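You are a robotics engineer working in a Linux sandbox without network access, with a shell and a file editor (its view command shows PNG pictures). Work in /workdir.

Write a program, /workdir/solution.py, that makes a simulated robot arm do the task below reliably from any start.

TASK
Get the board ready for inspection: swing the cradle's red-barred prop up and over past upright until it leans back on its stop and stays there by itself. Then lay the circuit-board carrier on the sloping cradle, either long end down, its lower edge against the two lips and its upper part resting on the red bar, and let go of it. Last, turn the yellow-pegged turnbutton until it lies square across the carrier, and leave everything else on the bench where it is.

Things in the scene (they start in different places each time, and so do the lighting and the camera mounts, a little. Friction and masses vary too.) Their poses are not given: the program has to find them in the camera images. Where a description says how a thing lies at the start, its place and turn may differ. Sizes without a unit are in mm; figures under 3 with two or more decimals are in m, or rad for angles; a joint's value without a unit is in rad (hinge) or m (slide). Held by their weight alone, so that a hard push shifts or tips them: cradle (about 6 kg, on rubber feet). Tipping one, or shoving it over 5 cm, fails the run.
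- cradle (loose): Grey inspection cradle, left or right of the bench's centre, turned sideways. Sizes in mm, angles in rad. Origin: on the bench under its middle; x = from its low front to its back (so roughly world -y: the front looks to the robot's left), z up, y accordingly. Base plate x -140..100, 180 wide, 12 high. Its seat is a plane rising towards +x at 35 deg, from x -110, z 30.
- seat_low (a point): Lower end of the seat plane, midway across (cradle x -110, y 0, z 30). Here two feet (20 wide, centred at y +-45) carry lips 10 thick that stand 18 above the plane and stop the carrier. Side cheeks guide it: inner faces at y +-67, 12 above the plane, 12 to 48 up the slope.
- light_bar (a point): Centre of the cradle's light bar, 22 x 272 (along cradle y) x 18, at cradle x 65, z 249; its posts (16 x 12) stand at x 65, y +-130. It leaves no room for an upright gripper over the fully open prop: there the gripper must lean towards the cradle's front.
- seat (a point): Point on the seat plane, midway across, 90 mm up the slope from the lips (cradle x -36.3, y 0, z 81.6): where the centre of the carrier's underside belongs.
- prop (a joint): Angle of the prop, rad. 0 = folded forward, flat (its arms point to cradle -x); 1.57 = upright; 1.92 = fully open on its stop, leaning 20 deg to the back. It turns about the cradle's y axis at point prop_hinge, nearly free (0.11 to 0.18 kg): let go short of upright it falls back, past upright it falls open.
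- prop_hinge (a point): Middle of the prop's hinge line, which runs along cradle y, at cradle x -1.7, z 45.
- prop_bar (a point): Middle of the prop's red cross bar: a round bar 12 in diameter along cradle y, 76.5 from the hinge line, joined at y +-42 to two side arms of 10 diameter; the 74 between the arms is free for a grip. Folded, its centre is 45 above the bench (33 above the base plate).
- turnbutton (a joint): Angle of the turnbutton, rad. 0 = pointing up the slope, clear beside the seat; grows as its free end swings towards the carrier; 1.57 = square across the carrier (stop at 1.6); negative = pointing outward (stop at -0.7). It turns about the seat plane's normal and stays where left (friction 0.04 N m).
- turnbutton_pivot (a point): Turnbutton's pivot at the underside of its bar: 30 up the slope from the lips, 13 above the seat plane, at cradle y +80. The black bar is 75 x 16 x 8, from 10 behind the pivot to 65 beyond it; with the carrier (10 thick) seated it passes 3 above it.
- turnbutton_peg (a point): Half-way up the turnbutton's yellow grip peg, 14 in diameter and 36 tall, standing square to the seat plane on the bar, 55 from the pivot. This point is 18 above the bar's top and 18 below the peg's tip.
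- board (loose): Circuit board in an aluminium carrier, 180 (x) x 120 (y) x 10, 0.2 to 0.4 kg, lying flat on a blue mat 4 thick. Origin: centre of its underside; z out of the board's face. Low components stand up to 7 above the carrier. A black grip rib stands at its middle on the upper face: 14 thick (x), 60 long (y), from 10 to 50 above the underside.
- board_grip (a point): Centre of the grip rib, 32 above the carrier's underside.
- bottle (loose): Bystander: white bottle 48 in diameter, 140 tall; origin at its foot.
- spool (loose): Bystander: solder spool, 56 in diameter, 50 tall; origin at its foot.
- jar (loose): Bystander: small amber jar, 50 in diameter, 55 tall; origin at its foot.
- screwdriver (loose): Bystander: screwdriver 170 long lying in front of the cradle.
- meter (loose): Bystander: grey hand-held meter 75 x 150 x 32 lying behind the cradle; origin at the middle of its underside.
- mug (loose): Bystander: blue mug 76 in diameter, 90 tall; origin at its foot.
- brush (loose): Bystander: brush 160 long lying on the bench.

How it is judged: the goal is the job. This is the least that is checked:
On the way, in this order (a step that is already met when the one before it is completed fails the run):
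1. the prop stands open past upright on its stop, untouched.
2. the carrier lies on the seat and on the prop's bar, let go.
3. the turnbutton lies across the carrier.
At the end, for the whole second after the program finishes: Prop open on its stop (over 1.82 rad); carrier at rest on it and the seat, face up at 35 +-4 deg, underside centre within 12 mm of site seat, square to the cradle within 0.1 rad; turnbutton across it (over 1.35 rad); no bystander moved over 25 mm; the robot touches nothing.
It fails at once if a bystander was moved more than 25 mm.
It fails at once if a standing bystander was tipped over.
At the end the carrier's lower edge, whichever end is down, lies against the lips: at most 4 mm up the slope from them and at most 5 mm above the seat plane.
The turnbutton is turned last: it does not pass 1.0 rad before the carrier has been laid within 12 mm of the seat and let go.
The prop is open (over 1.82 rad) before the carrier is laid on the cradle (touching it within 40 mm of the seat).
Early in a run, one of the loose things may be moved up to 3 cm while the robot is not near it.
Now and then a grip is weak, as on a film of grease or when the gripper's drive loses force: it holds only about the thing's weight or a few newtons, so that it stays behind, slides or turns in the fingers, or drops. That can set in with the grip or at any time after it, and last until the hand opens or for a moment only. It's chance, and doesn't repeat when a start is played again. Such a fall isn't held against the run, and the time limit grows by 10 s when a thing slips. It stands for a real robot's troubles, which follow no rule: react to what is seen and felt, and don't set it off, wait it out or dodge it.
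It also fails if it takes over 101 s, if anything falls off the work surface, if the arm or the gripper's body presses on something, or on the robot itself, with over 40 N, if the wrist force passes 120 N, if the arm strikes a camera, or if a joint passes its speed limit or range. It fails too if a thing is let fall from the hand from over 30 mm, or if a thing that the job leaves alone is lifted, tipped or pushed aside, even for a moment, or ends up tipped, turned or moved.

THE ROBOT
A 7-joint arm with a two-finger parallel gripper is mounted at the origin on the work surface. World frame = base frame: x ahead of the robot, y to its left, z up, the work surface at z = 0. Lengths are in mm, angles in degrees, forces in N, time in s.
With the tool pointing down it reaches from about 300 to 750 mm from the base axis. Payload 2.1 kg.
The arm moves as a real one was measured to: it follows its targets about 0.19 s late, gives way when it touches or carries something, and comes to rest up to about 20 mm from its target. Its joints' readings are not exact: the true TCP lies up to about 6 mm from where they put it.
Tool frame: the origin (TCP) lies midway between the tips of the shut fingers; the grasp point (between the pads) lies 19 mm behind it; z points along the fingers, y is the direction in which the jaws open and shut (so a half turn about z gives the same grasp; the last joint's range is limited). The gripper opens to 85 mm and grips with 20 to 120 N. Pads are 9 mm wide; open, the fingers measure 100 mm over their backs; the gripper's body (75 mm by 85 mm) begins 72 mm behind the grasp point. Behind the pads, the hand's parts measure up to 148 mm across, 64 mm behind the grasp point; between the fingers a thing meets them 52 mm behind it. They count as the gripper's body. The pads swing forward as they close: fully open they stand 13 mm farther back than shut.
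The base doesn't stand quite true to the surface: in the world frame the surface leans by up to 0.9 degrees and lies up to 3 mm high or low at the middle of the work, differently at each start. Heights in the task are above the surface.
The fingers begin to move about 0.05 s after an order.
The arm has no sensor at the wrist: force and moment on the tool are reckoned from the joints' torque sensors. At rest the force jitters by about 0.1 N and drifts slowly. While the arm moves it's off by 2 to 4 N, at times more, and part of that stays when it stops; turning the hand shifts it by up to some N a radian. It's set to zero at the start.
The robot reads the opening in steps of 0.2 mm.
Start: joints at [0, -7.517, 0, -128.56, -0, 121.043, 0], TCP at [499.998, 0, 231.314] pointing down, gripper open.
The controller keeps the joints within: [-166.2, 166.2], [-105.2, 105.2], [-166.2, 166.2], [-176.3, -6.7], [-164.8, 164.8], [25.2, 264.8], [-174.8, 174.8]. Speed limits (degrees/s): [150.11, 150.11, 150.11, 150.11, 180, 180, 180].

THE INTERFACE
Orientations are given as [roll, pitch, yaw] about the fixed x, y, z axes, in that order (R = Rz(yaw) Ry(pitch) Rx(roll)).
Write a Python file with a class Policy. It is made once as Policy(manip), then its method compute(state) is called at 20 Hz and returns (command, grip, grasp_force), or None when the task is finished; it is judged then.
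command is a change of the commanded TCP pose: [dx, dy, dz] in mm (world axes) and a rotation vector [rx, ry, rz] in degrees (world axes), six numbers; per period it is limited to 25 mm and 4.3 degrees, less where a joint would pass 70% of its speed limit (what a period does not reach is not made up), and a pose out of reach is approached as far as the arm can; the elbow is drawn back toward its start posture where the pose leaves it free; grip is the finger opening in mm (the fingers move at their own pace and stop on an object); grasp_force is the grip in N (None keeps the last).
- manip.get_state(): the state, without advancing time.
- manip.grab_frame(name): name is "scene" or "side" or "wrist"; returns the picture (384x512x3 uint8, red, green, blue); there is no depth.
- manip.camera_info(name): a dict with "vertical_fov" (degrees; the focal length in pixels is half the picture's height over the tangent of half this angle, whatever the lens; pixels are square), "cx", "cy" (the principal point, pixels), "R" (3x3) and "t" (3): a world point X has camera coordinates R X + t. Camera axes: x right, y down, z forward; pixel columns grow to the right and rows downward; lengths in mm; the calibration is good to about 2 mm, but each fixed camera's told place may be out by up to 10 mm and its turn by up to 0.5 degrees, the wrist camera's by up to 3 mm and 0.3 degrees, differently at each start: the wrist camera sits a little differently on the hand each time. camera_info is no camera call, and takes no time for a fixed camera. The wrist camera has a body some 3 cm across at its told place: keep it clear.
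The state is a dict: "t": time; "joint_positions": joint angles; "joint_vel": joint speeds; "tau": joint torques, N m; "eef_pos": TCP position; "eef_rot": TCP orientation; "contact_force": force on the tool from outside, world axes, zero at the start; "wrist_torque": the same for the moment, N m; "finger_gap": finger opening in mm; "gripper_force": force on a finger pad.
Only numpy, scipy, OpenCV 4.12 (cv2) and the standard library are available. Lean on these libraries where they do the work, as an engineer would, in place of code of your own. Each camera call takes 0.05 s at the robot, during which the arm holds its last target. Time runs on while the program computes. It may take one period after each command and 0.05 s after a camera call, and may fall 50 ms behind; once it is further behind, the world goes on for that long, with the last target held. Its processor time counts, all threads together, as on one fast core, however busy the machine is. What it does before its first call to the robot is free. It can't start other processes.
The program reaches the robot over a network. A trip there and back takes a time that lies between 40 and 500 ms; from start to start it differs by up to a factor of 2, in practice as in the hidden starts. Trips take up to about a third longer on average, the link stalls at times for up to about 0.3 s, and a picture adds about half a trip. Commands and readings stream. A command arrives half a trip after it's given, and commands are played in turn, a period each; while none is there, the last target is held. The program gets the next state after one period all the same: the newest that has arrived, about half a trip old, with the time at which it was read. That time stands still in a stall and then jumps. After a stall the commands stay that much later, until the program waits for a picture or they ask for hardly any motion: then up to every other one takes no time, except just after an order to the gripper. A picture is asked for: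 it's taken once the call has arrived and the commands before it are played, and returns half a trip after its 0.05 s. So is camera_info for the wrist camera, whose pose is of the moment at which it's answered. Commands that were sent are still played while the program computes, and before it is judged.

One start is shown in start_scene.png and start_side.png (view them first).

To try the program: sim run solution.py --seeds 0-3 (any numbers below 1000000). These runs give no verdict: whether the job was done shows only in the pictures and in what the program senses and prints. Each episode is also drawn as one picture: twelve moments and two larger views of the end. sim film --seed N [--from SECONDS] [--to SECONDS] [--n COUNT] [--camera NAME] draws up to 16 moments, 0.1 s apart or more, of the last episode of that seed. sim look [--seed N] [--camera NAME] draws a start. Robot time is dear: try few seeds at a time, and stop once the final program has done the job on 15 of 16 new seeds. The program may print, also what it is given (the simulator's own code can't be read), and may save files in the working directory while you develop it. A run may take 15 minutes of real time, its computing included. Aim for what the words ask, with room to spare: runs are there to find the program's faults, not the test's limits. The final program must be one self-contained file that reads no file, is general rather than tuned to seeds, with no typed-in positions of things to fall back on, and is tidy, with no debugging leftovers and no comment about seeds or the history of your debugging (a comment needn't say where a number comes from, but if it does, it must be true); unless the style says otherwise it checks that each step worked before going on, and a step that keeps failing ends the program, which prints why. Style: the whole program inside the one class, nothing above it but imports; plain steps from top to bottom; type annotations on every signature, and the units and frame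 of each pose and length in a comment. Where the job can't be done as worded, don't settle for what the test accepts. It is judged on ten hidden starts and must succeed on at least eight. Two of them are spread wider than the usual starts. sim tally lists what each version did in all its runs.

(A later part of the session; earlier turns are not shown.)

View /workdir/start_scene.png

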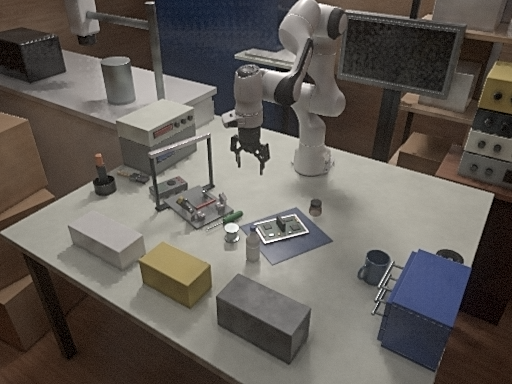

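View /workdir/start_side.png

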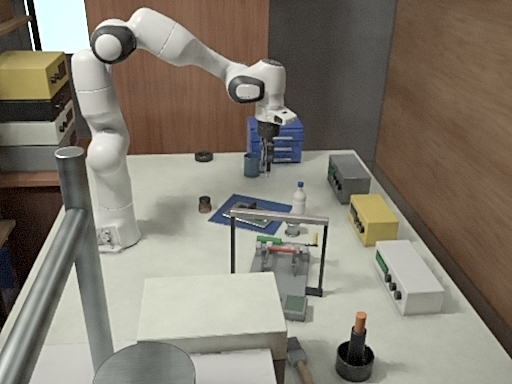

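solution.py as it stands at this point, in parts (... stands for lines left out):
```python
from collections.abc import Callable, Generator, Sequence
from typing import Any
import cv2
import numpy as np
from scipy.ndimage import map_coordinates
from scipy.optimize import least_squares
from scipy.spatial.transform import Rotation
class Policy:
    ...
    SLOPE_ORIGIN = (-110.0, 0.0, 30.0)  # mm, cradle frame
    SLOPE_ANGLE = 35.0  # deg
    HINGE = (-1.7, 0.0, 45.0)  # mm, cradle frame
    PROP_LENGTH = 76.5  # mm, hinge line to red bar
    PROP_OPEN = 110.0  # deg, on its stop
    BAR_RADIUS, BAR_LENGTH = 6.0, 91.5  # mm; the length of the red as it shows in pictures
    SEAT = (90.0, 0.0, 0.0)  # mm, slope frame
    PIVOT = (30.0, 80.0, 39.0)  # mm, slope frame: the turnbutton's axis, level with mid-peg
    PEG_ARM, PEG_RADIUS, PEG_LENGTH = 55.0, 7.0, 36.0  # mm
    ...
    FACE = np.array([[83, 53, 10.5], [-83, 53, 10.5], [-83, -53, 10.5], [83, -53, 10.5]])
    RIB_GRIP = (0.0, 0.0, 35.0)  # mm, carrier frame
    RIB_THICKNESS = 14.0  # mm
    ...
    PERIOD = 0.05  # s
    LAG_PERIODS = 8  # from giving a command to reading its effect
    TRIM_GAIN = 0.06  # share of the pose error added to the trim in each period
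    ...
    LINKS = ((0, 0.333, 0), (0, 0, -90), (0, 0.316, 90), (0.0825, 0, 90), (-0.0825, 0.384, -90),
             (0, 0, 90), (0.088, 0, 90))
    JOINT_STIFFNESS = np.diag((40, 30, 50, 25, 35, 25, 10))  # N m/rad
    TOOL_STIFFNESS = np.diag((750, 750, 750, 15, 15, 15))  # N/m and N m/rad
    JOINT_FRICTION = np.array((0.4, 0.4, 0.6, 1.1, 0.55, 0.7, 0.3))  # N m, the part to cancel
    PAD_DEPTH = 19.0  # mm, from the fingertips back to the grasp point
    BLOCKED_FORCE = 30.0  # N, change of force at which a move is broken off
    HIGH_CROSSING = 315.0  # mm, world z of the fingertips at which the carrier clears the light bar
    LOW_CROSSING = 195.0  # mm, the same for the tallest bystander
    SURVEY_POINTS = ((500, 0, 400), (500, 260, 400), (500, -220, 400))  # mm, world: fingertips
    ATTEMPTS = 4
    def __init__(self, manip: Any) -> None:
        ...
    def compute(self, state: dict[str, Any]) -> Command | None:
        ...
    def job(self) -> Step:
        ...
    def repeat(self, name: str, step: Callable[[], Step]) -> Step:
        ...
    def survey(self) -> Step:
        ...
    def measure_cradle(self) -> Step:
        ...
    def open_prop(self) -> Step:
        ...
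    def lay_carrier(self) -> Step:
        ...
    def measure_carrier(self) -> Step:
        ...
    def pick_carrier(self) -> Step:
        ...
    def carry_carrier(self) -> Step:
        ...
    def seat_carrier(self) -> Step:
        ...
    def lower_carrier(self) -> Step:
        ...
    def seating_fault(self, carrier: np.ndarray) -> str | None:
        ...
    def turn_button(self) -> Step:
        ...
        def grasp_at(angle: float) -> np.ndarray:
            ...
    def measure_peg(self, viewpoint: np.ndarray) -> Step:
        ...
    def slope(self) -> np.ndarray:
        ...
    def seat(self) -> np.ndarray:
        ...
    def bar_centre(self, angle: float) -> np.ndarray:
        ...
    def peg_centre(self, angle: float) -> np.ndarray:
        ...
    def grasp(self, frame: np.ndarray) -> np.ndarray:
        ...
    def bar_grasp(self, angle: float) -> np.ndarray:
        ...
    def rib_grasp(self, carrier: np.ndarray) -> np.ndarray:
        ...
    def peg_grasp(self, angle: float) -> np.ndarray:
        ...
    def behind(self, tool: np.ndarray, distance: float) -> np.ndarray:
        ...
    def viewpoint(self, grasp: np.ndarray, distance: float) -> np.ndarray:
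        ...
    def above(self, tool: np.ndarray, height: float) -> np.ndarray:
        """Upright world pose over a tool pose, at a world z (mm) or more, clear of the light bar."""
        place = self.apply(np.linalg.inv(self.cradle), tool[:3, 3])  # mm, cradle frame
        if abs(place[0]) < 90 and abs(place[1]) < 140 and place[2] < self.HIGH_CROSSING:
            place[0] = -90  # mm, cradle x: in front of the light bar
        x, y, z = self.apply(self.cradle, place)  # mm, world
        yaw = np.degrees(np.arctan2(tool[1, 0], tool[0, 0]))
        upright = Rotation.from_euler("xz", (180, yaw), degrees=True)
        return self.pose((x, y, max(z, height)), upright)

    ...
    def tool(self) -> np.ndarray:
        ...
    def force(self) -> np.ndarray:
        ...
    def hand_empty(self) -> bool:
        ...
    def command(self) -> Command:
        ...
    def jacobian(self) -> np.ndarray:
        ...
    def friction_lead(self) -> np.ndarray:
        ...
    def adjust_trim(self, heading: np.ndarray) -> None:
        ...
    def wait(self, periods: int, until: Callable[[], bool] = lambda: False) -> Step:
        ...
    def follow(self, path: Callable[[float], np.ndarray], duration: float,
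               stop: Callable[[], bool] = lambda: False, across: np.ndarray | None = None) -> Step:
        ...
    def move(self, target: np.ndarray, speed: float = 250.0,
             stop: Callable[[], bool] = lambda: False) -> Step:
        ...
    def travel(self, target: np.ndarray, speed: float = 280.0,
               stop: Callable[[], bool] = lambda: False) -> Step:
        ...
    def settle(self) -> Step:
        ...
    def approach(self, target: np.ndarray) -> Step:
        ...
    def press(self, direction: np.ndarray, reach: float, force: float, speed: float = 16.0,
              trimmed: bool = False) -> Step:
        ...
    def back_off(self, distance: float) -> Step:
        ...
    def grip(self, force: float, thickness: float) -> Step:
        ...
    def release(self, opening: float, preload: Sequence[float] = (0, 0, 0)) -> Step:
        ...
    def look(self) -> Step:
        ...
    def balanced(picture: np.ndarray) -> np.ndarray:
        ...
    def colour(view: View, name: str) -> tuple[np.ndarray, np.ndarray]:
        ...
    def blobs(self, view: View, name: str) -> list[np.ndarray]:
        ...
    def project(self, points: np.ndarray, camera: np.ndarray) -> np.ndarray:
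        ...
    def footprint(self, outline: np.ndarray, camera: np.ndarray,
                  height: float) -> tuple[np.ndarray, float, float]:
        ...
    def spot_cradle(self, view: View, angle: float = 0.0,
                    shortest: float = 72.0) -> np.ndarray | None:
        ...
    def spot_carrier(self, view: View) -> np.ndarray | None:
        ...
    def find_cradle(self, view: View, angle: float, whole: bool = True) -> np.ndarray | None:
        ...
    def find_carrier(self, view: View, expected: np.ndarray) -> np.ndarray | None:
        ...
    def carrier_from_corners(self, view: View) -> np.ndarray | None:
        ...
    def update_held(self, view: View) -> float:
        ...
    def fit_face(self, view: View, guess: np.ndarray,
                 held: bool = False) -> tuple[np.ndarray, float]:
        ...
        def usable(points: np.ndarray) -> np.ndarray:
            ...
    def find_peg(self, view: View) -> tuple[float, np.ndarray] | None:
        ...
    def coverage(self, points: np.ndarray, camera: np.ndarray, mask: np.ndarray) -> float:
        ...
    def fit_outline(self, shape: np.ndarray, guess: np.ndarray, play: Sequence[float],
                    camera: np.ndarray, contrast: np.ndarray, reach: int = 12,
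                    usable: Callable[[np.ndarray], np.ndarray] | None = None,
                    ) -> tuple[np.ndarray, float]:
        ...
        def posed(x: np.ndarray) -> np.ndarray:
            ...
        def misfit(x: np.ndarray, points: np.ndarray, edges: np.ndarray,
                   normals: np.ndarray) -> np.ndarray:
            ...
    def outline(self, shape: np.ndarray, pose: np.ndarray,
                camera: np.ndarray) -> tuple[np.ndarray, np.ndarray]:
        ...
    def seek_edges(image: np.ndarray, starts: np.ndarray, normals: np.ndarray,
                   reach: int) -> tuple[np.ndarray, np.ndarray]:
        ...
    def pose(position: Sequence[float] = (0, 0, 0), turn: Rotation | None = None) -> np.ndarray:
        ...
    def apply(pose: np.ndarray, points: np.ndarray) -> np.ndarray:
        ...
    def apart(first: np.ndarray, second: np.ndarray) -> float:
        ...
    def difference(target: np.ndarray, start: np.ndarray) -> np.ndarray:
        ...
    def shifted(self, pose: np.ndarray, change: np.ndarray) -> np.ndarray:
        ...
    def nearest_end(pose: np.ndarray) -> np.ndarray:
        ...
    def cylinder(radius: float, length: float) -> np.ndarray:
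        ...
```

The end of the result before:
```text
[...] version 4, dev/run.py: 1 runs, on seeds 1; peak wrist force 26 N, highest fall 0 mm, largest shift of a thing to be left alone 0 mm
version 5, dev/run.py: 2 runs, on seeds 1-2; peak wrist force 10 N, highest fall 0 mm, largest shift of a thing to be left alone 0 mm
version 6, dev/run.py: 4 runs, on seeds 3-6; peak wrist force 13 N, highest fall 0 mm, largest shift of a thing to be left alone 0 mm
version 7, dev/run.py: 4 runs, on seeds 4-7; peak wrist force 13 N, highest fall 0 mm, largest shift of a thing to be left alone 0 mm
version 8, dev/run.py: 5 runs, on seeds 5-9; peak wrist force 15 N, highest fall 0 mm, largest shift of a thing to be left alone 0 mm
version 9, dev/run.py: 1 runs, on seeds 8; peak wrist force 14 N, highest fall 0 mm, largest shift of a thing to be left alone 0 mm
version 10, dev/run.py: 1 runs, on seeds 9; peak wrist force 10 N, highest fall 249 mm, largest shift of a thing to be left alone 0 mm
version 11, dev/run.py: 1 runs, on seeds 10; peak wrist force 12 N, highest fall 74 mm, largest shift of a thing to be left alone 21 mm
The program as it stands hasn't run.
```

```bash
cd /workdir && sed -i 's/"""Upright world pose over a tool pose, at a world z (mm) or more, clear of the light bar."""/"""Upright world pose over a tool pose, at least at a world z (mm), off the light bar."""/' solution.py && awk 'length>100' solution.py; time sim run solution.py --seeds 100-103
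```

```text
seed 100: ran (55.82 s, 0.39 s of it while the program computed)
  peaks (forces smoothed over 0.04 s; joint_speed as a share of its limit): {'wrist_N': 11.72, 'joint_speed': 0.42}
  printed:
    Done at 54.5 s.
seed 101: ran (60.37 s, 0.38 s of it while the program computed)
  peaks (forces smoothed over 0.04 s; joint_speed as a share of its limit): {'wrist_N': 11.27, 'joint_speed': 0.4}
  printed:
    Done at 59.0 s.
seed 102: ran (55.74 s, 0.36 s of it while the program computed)
  peaks (forces smoothed over 0.04 s; joint_speed as a share of its limit): {'wrist_N': 11.79, 'joint_speed': 0.36}
  printed:
    Done at 54.4 s.
seed 103: ran (61.86 s, 0.33 s of it while the program computed)
  peaks (forces smoothed over 0.04 s; joint_speed as a share of its limit): {'wrist_N': 13.86, 'joint_speed': 0.41}
  printed:
    Done at 60.5 s.
seed 100 drawn, picture: /workdir/pics/film_28_100.png
seed 101 drawn, picture: /workdir/pics/film_28_101.png
seed 102 drawn, picture: /workdir/pics/film_28_102.png
seed 103 drawn, picture: /workdir/pics/film_28_103.png
4 run

real	1m2.363s
user	0m0.023s
sys	0m0.011s
```

View /workdir/pics/film_28_100.png

View /workdir/pics/film_28_101.png

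View /workdir/pics/film_28_102.png

View /workdir/pics/film_28_103.png

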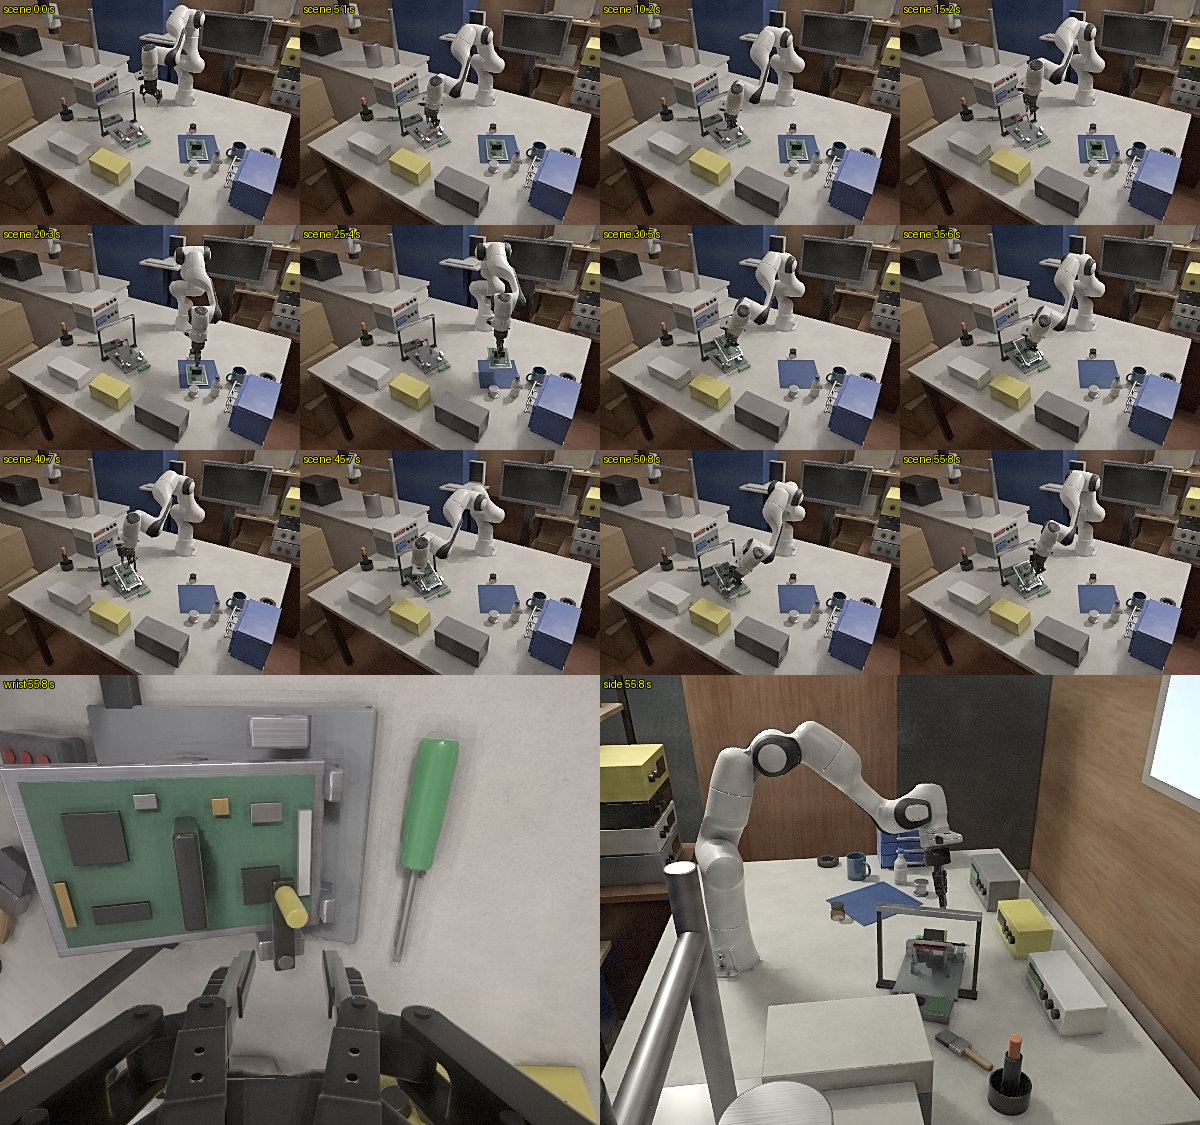

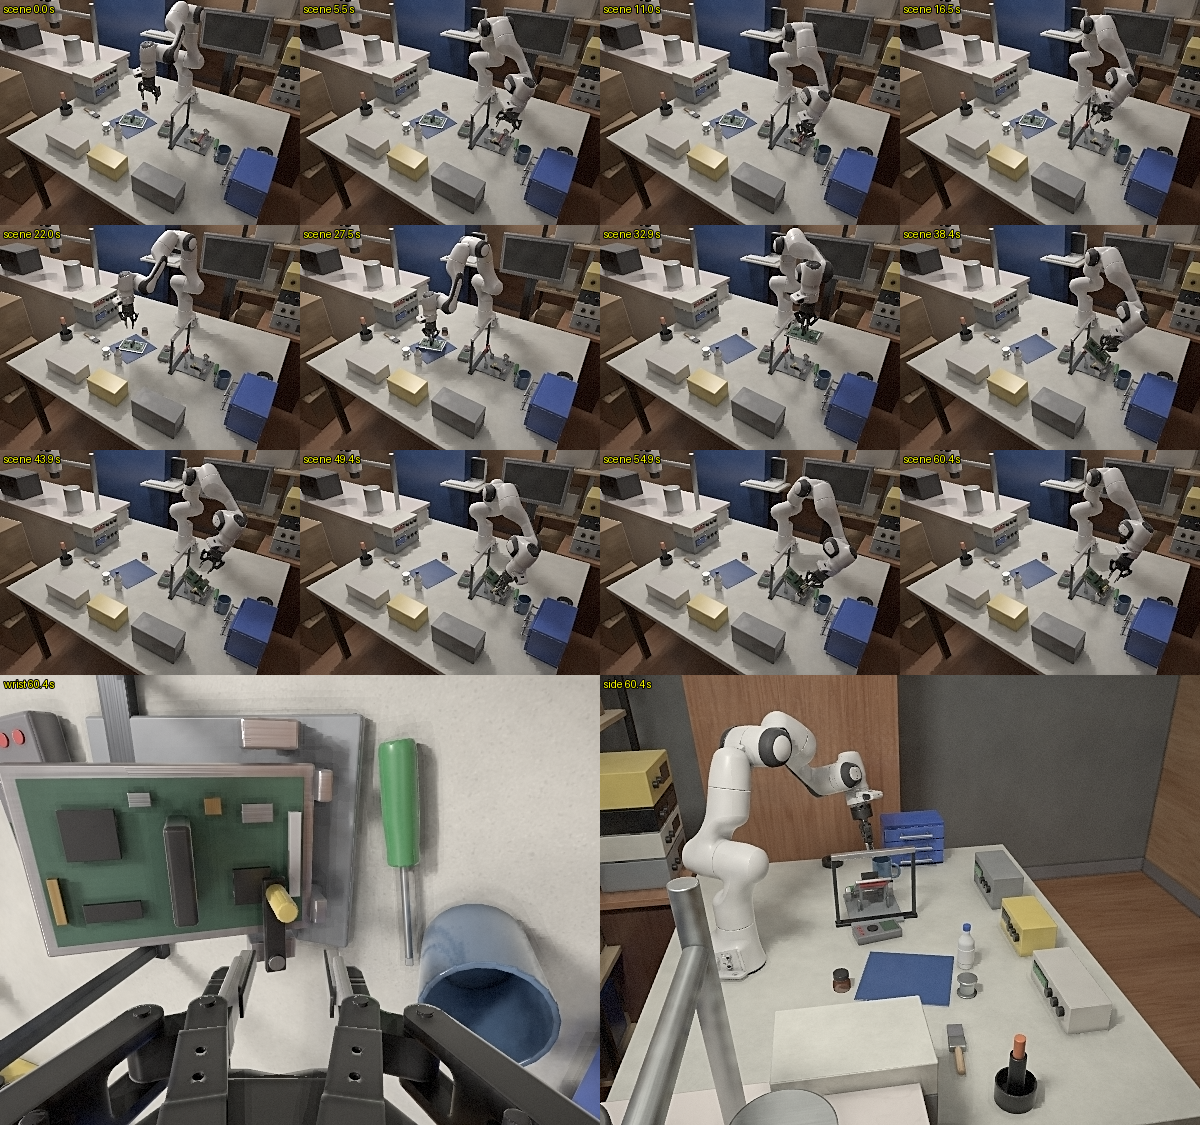

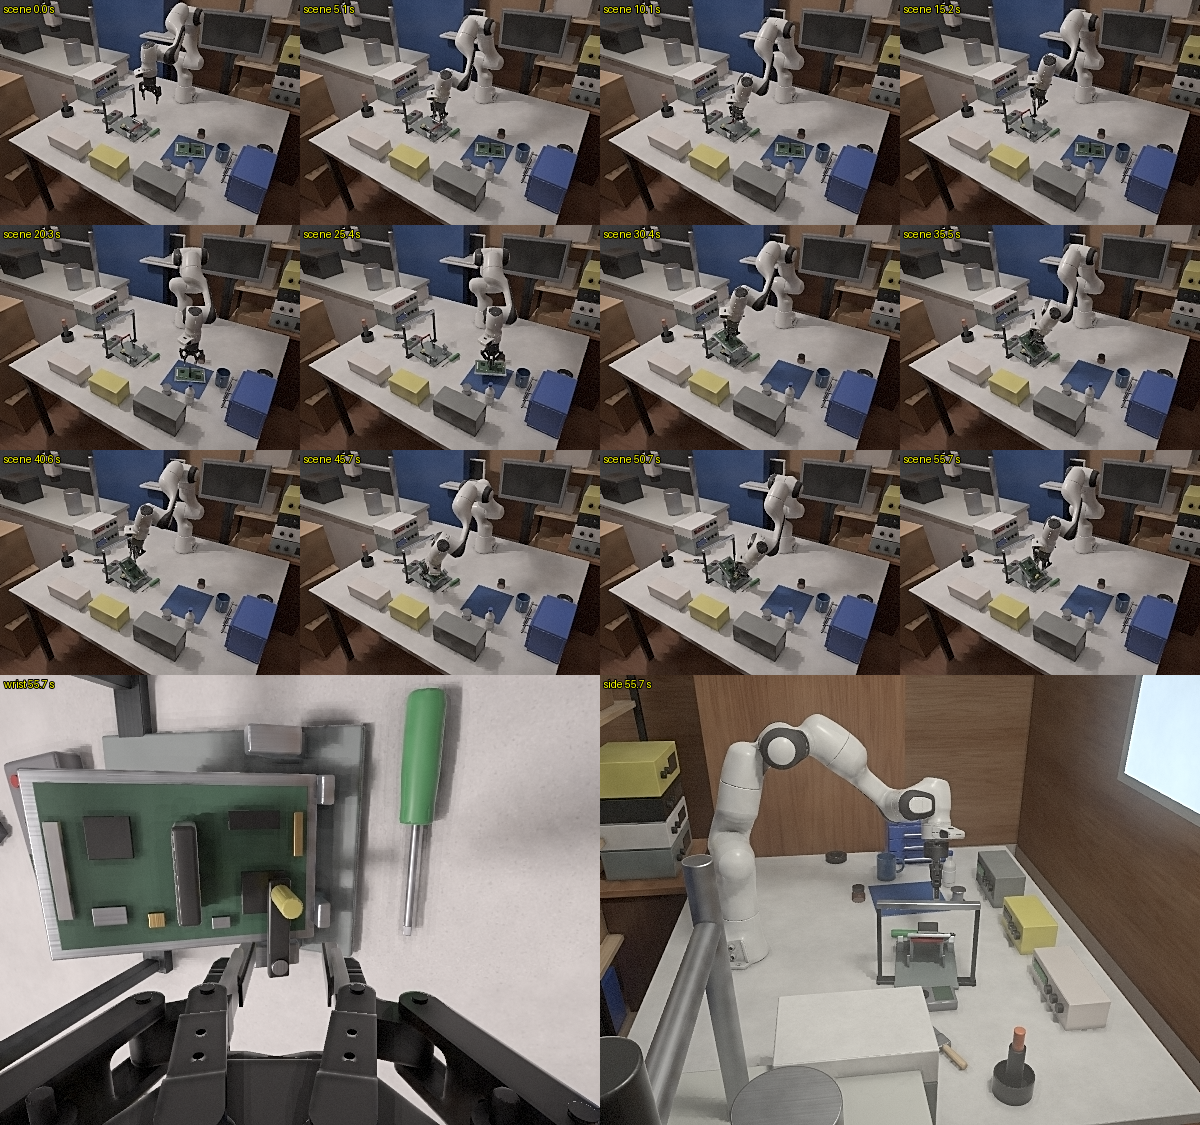

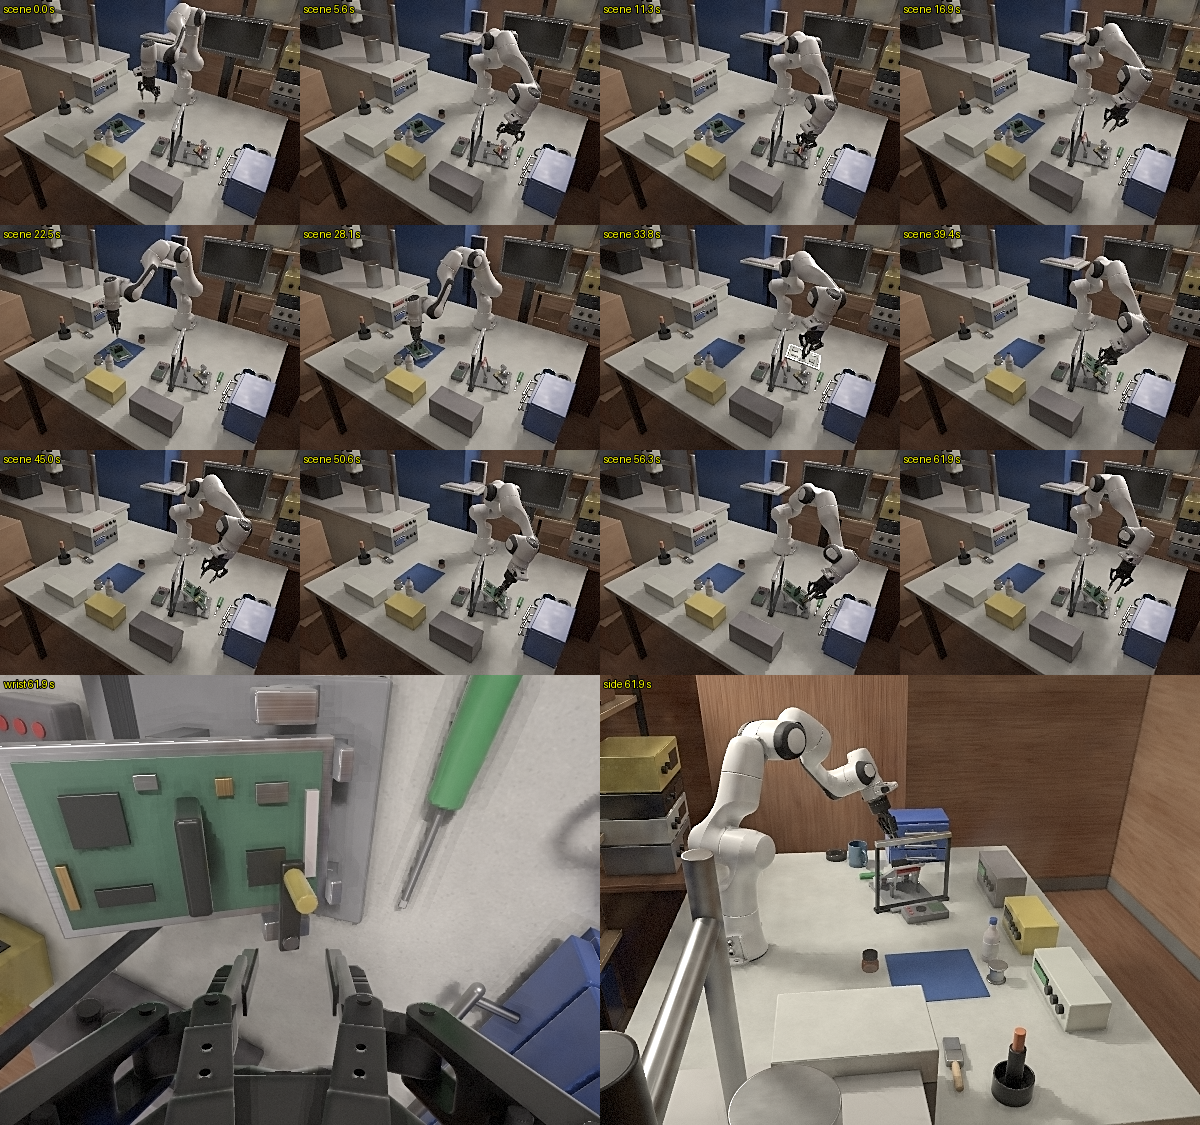

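```bash
cd /workdir && sim run solution.py --seeds 104-107; sim tally | tail -2
```

```text
seed 104: ran (54.51 s, 0.33 s of it while the program computed)
  peaks (forces smoothed over 0.04 s; joint_speed as a share of its limit): {'wrist_N': 12.2, 'joint_speed': 0.37}
  printed:
    Done at 53.1 s.
seed 105: ran (55.7 s, 0.39 s of it while the program computed)
  peaks (forces smoothed over 0.04 s; joint_speed as a share of its limit): {'wrist_N': 13.94, 'joint_speed': 0.47}
  printed:
    Done at 54.3 s.
seed 106: ran (63.47 s, 0.72 s of it while the program computed)
  peaks (forces smoothed over 0.04 s; joint_speed as a share of its limit): {'wrist_N': 13.43, 'joint_speed': 0.45}
  printed:
    Done at 62.1 s.
seed 107: ran (56.84 s, 0.38 s of it while the program computed)
  peaks (forces smoothed over 0.04 s; joint_speed as a share of its limit): {'wrist_N': 12.9, 'joint_speed': 0.57}
  printed:
    Done at 55.5 s.
seed 104 drawn, picture: /workdir/pics/film_32_104.png
seed 105 drawn, picture: /workdir/pics/film_32_105.png
seed 106 drawn, picture: /workdir/pics/film_32_106.png
seed 107 drawn, picture: /workdir/pics/film_32_107.png
4 run
version 11, dev/run.py: 1 runs, on seeds 10; peak wrist force 12 N, highest fall 74 mm, largest shift of a thing to be left alone 21 mm
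version 12, solution.py as it stands: 8 runs, on seeds 100-107; peak wrist force 14 N, highest fall 0 mm, largest shift of a thing to be left alone 0 mm
```

```bash
cd /workdir && cat > dev/ends.py <<'P'
import sys,glob,cv2,numpy as np
rows=[cv2.imread(sorted(glob.glob(f'pics/film_*_{s}.png'))[-1])[675:] for s in sys.argv[1:]]
cv2.imwrite('pics/ends.png',np.vstack(rows))
P
python3 dev/ends.py 104 105 106 107
```

View /workdir/pics/ends.png

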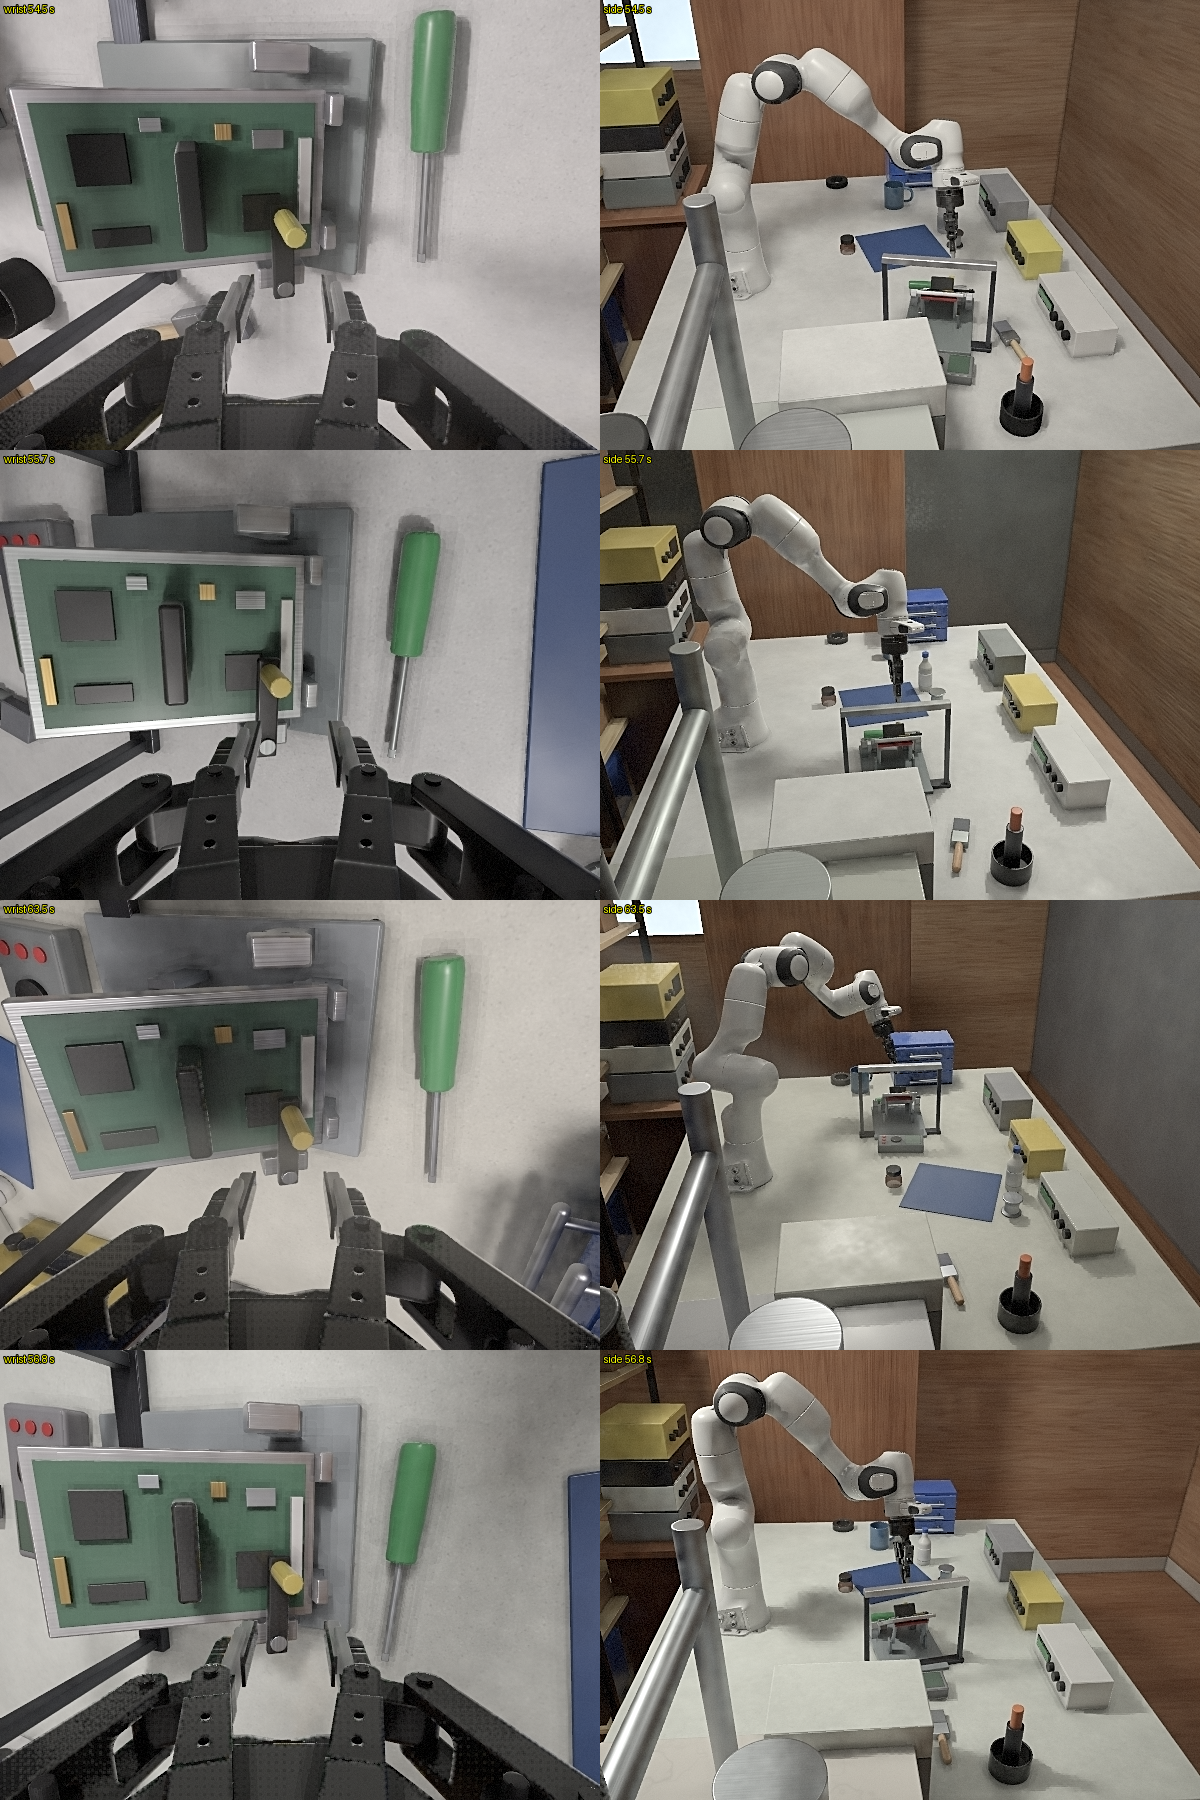

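```bash
cd /workdir && sim run solution.py --seeds 108-111; sim tally | tail -1; python3 dev/ends.py 108 109 110 111
```

View /workdir/pics/ends.png

```text
seed 108: ran (54.63 s, 0.47 s of it while the program computed)
  peaks (forces smoothed over 0.04 s; joint_speed as a share of its limit): {'wrist_N': 11.86, 'joint_speed': 0.35}
  printed:
    Done at 53.3 s.
seed 109: ran (55.22 s, 0.33 s of it while the program computed)
  peaks (forces smoothed over 0.04 s; joint_speed as a share of its limit): {'wrist_N': 14.84, 'joint_speed': 0.56}
  printed:
    Done at 53.9 s.
seed 110: ran (67.82 s, 0.32 s of it while the program computed)
  peaks (forces smoothed over 0.04 s; joint_speed as a share of its limit): {'wrist_N': 11.0, 'joint_speed': 0.49}
  printed:
    Done at 66.4 s.
seed 111: ran (54.03 s, 0.38 s of it while the program computed)
  peaks (forces smoothed over 0.04 s; joint_speed as a share of its limit): {'wrist_N': 11.56, 'joint_speed': 0.52}
  printed:
    Done at 52.7 s.
seed 108 drawn, picture: /workdir/pics/film_36_108.png
seed 109 drawn, picture: /workdir/pics/film_36_109.png
seed 110 drawn, picture: /workdir/pics/film_36_110.png
seed 111 drawn, picture: /workdir/pics/film_36_111.png
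4 run
version 12, solution.py as it stands: 12 runs, on seeds 100-111; peak wrist force 15 N, highest fall 0 mm, largest shift of a thing to be left alone 0 mm
```

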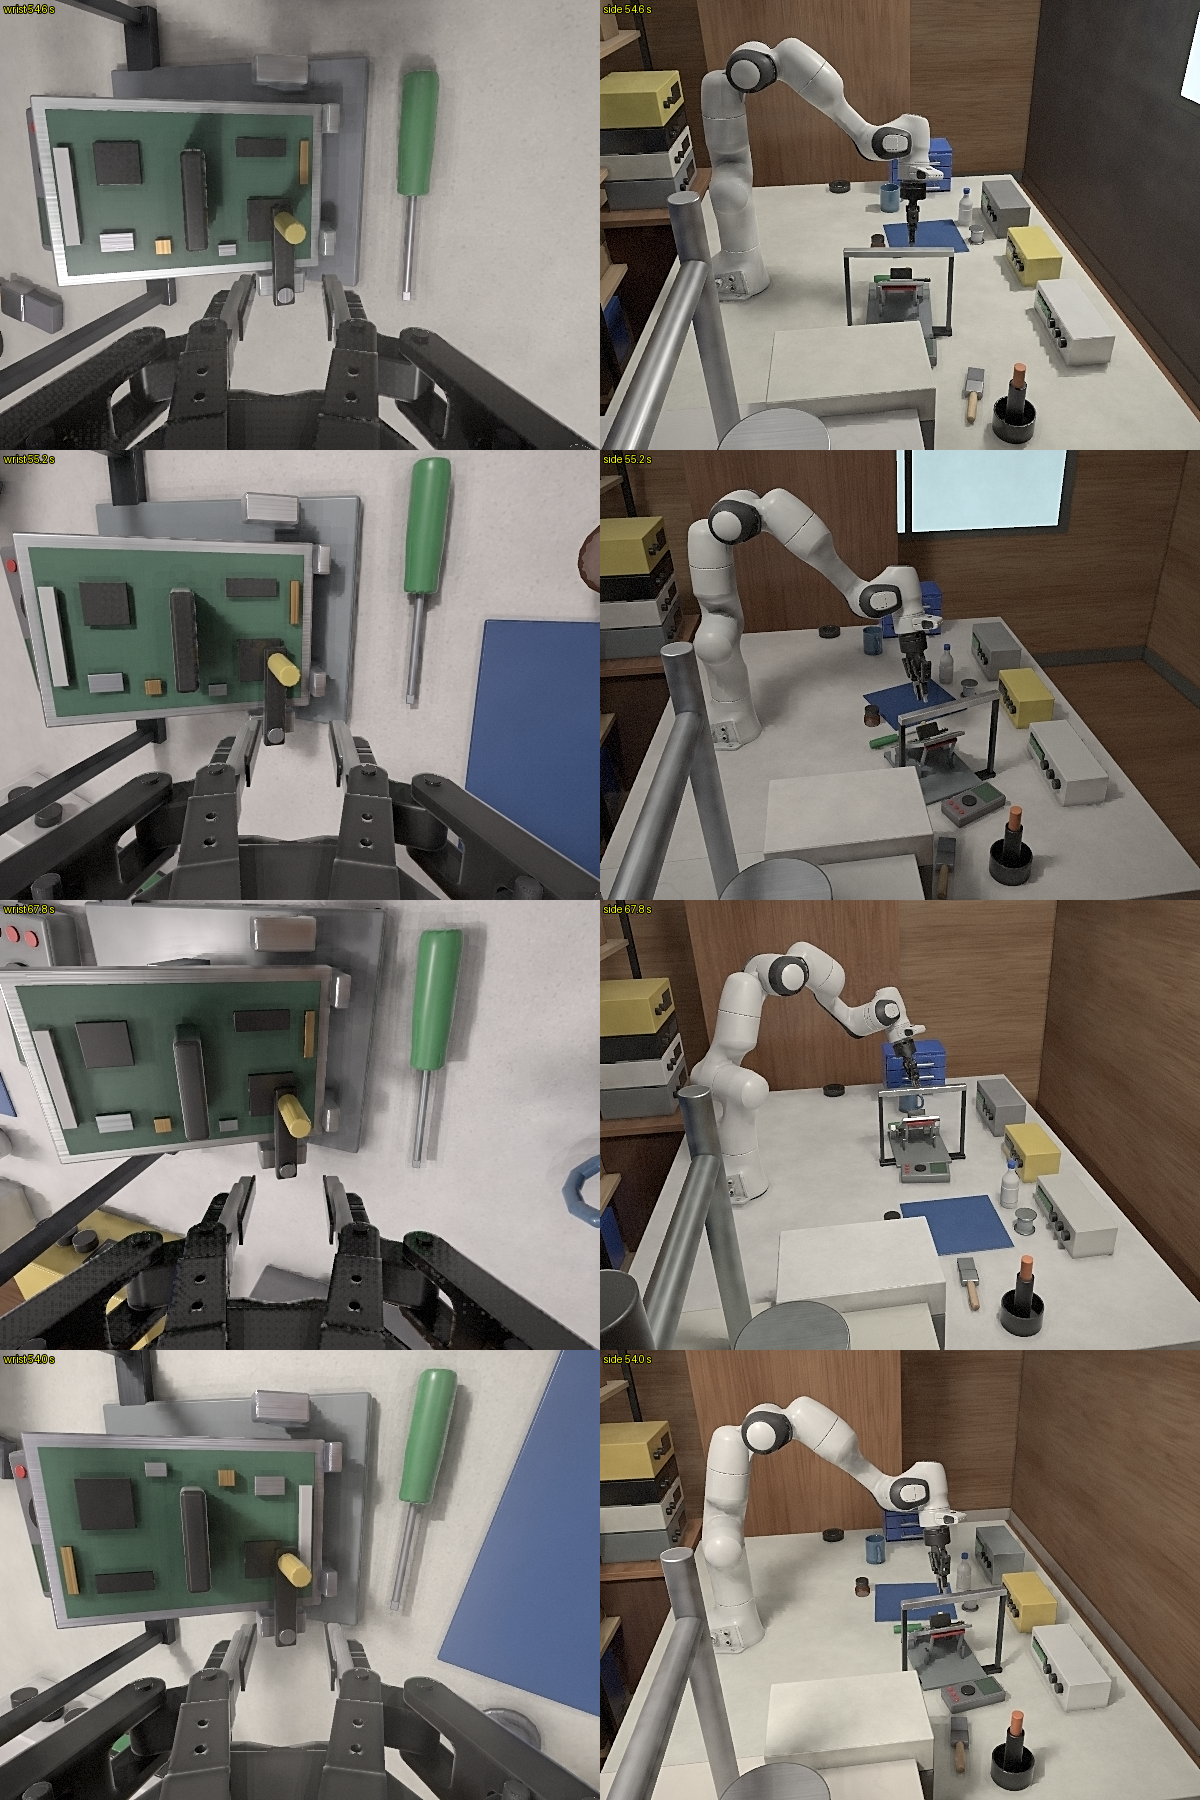

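```bash
cd /workdir && sim run solution.py --seeds 112-115; sim tally | tail -1; python3 dev/ends.py 112 113 114 115
```

View /workdir/pics/ends.png

```text
seed 112: ran (56.14 s, 0.52 s of it while the program computed)
  peaks (forces smoothed over 0.04 s; joint_speed as a share of its limit): {'wrist_N': 10.39, 'joint_speed': 0.37}
  printed:
    Done at 54.8 s.
seed 113: ran (55.48 s, 0.31 s of it while the program computed)
  peaks (forces smoothed over 0.04 s; joint_speed as a share of its limit): {'wrist_N': 15.08, 'joint_speed': 0.46}
  printed:
    Done at 54.1 s.
seed 114: ran (59.78 s, 0.51 s of it while the program computed)
  peaks (forces smoothed over 0.04 s; joint_speed as a share of its limit): {'wrist_N': 11.05, 'joint_speed': 0.41}
  printed:
    Done at 58.4 s.
seed 115: ran (62.63 s, 0.4 s of it while the program computed)
  peaks (forces smoothed over 0.04 s; joint_speed as a share of its limit): {'wrist_N': 13.02, 'joint_speed': 0.4}
  printed:
    Done at 61.2 s.
seed 112 drawn, picture: /workdir/pics/film_40_112.png
seed 113 drawn, picture: /workdir/pics/film_40_113.png
seed 114 drawn, picture: /workdir/pics/film_40_114.png
seed 115 drawn, picture: /workdir/pics/film_40_115.png
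4 run
version 12, solution.py as it stands: 16 runs, on seeds 100-115; peak wrist force 15 N, highest fall 0 mm, largest shift of a thing to be left alone 0 mm
```

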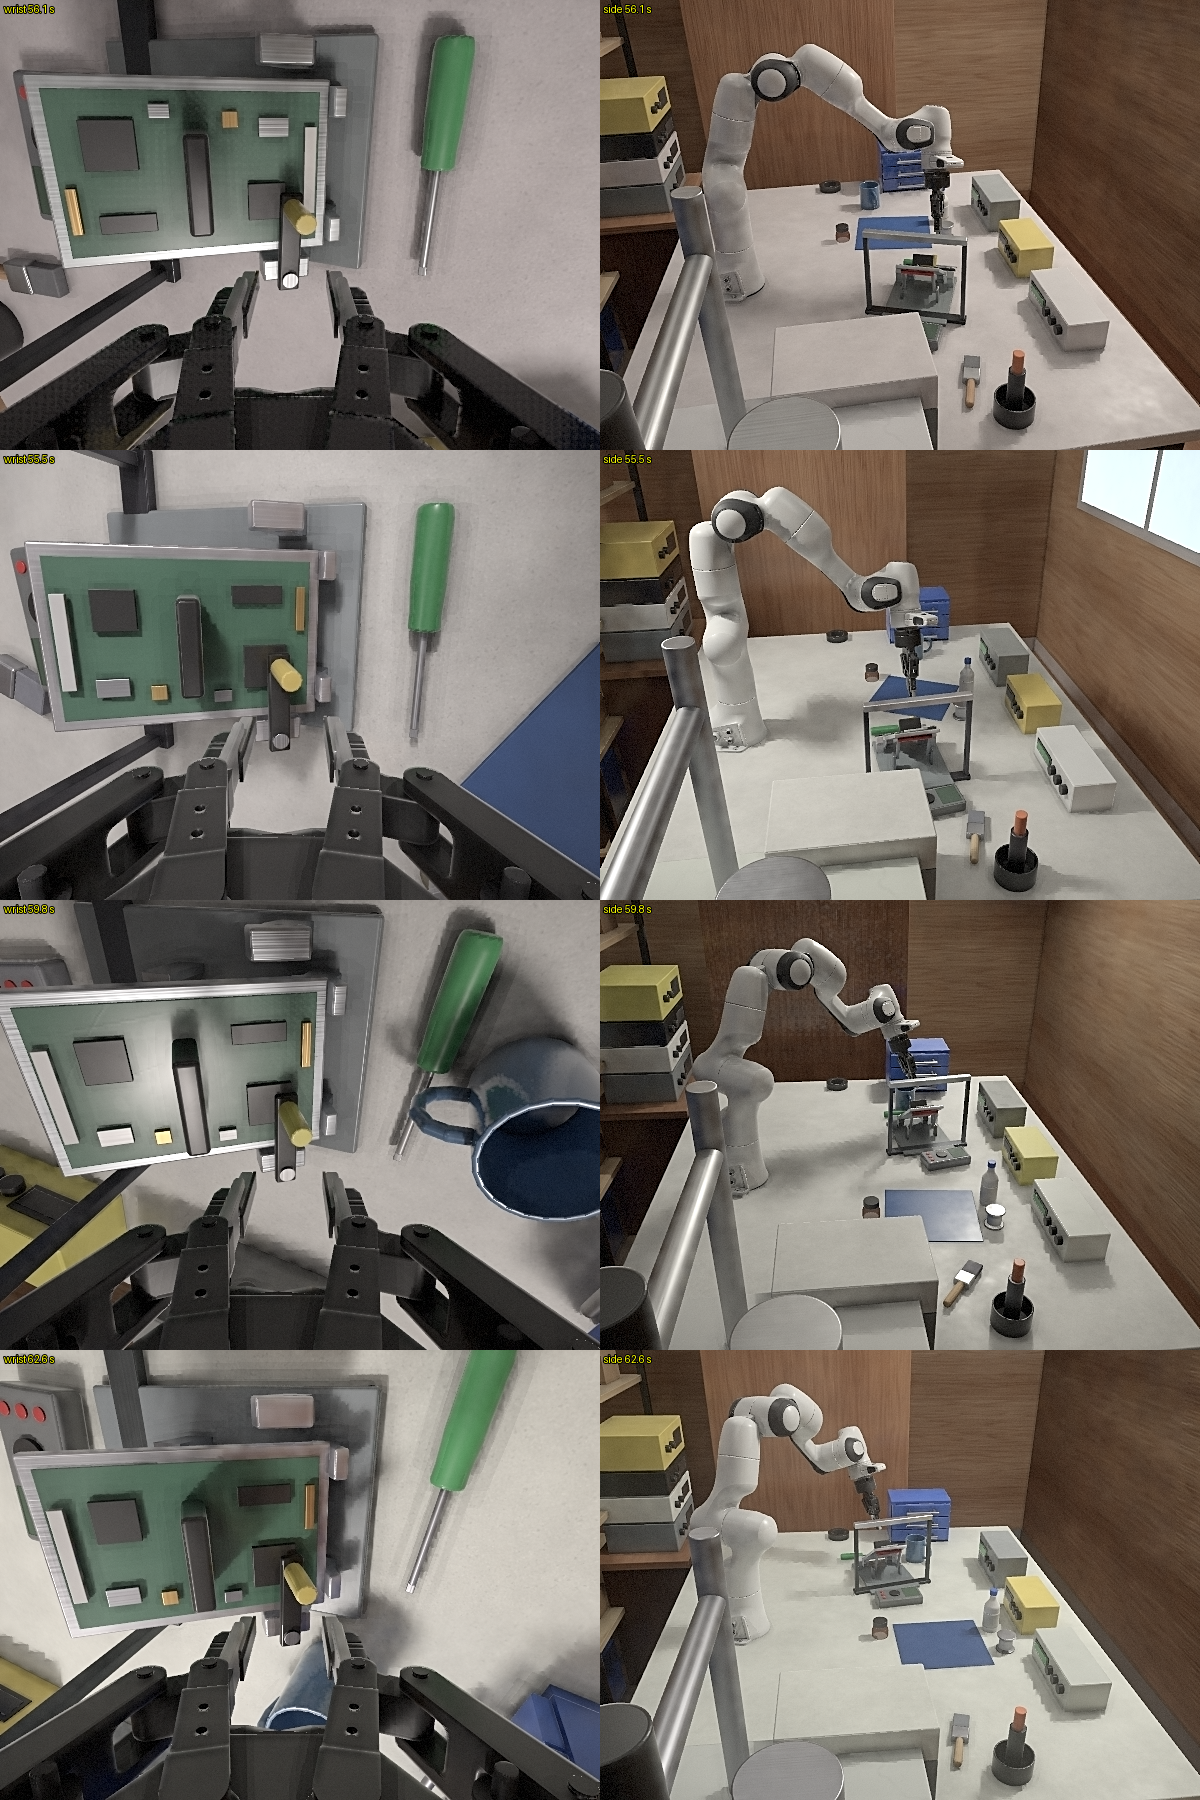

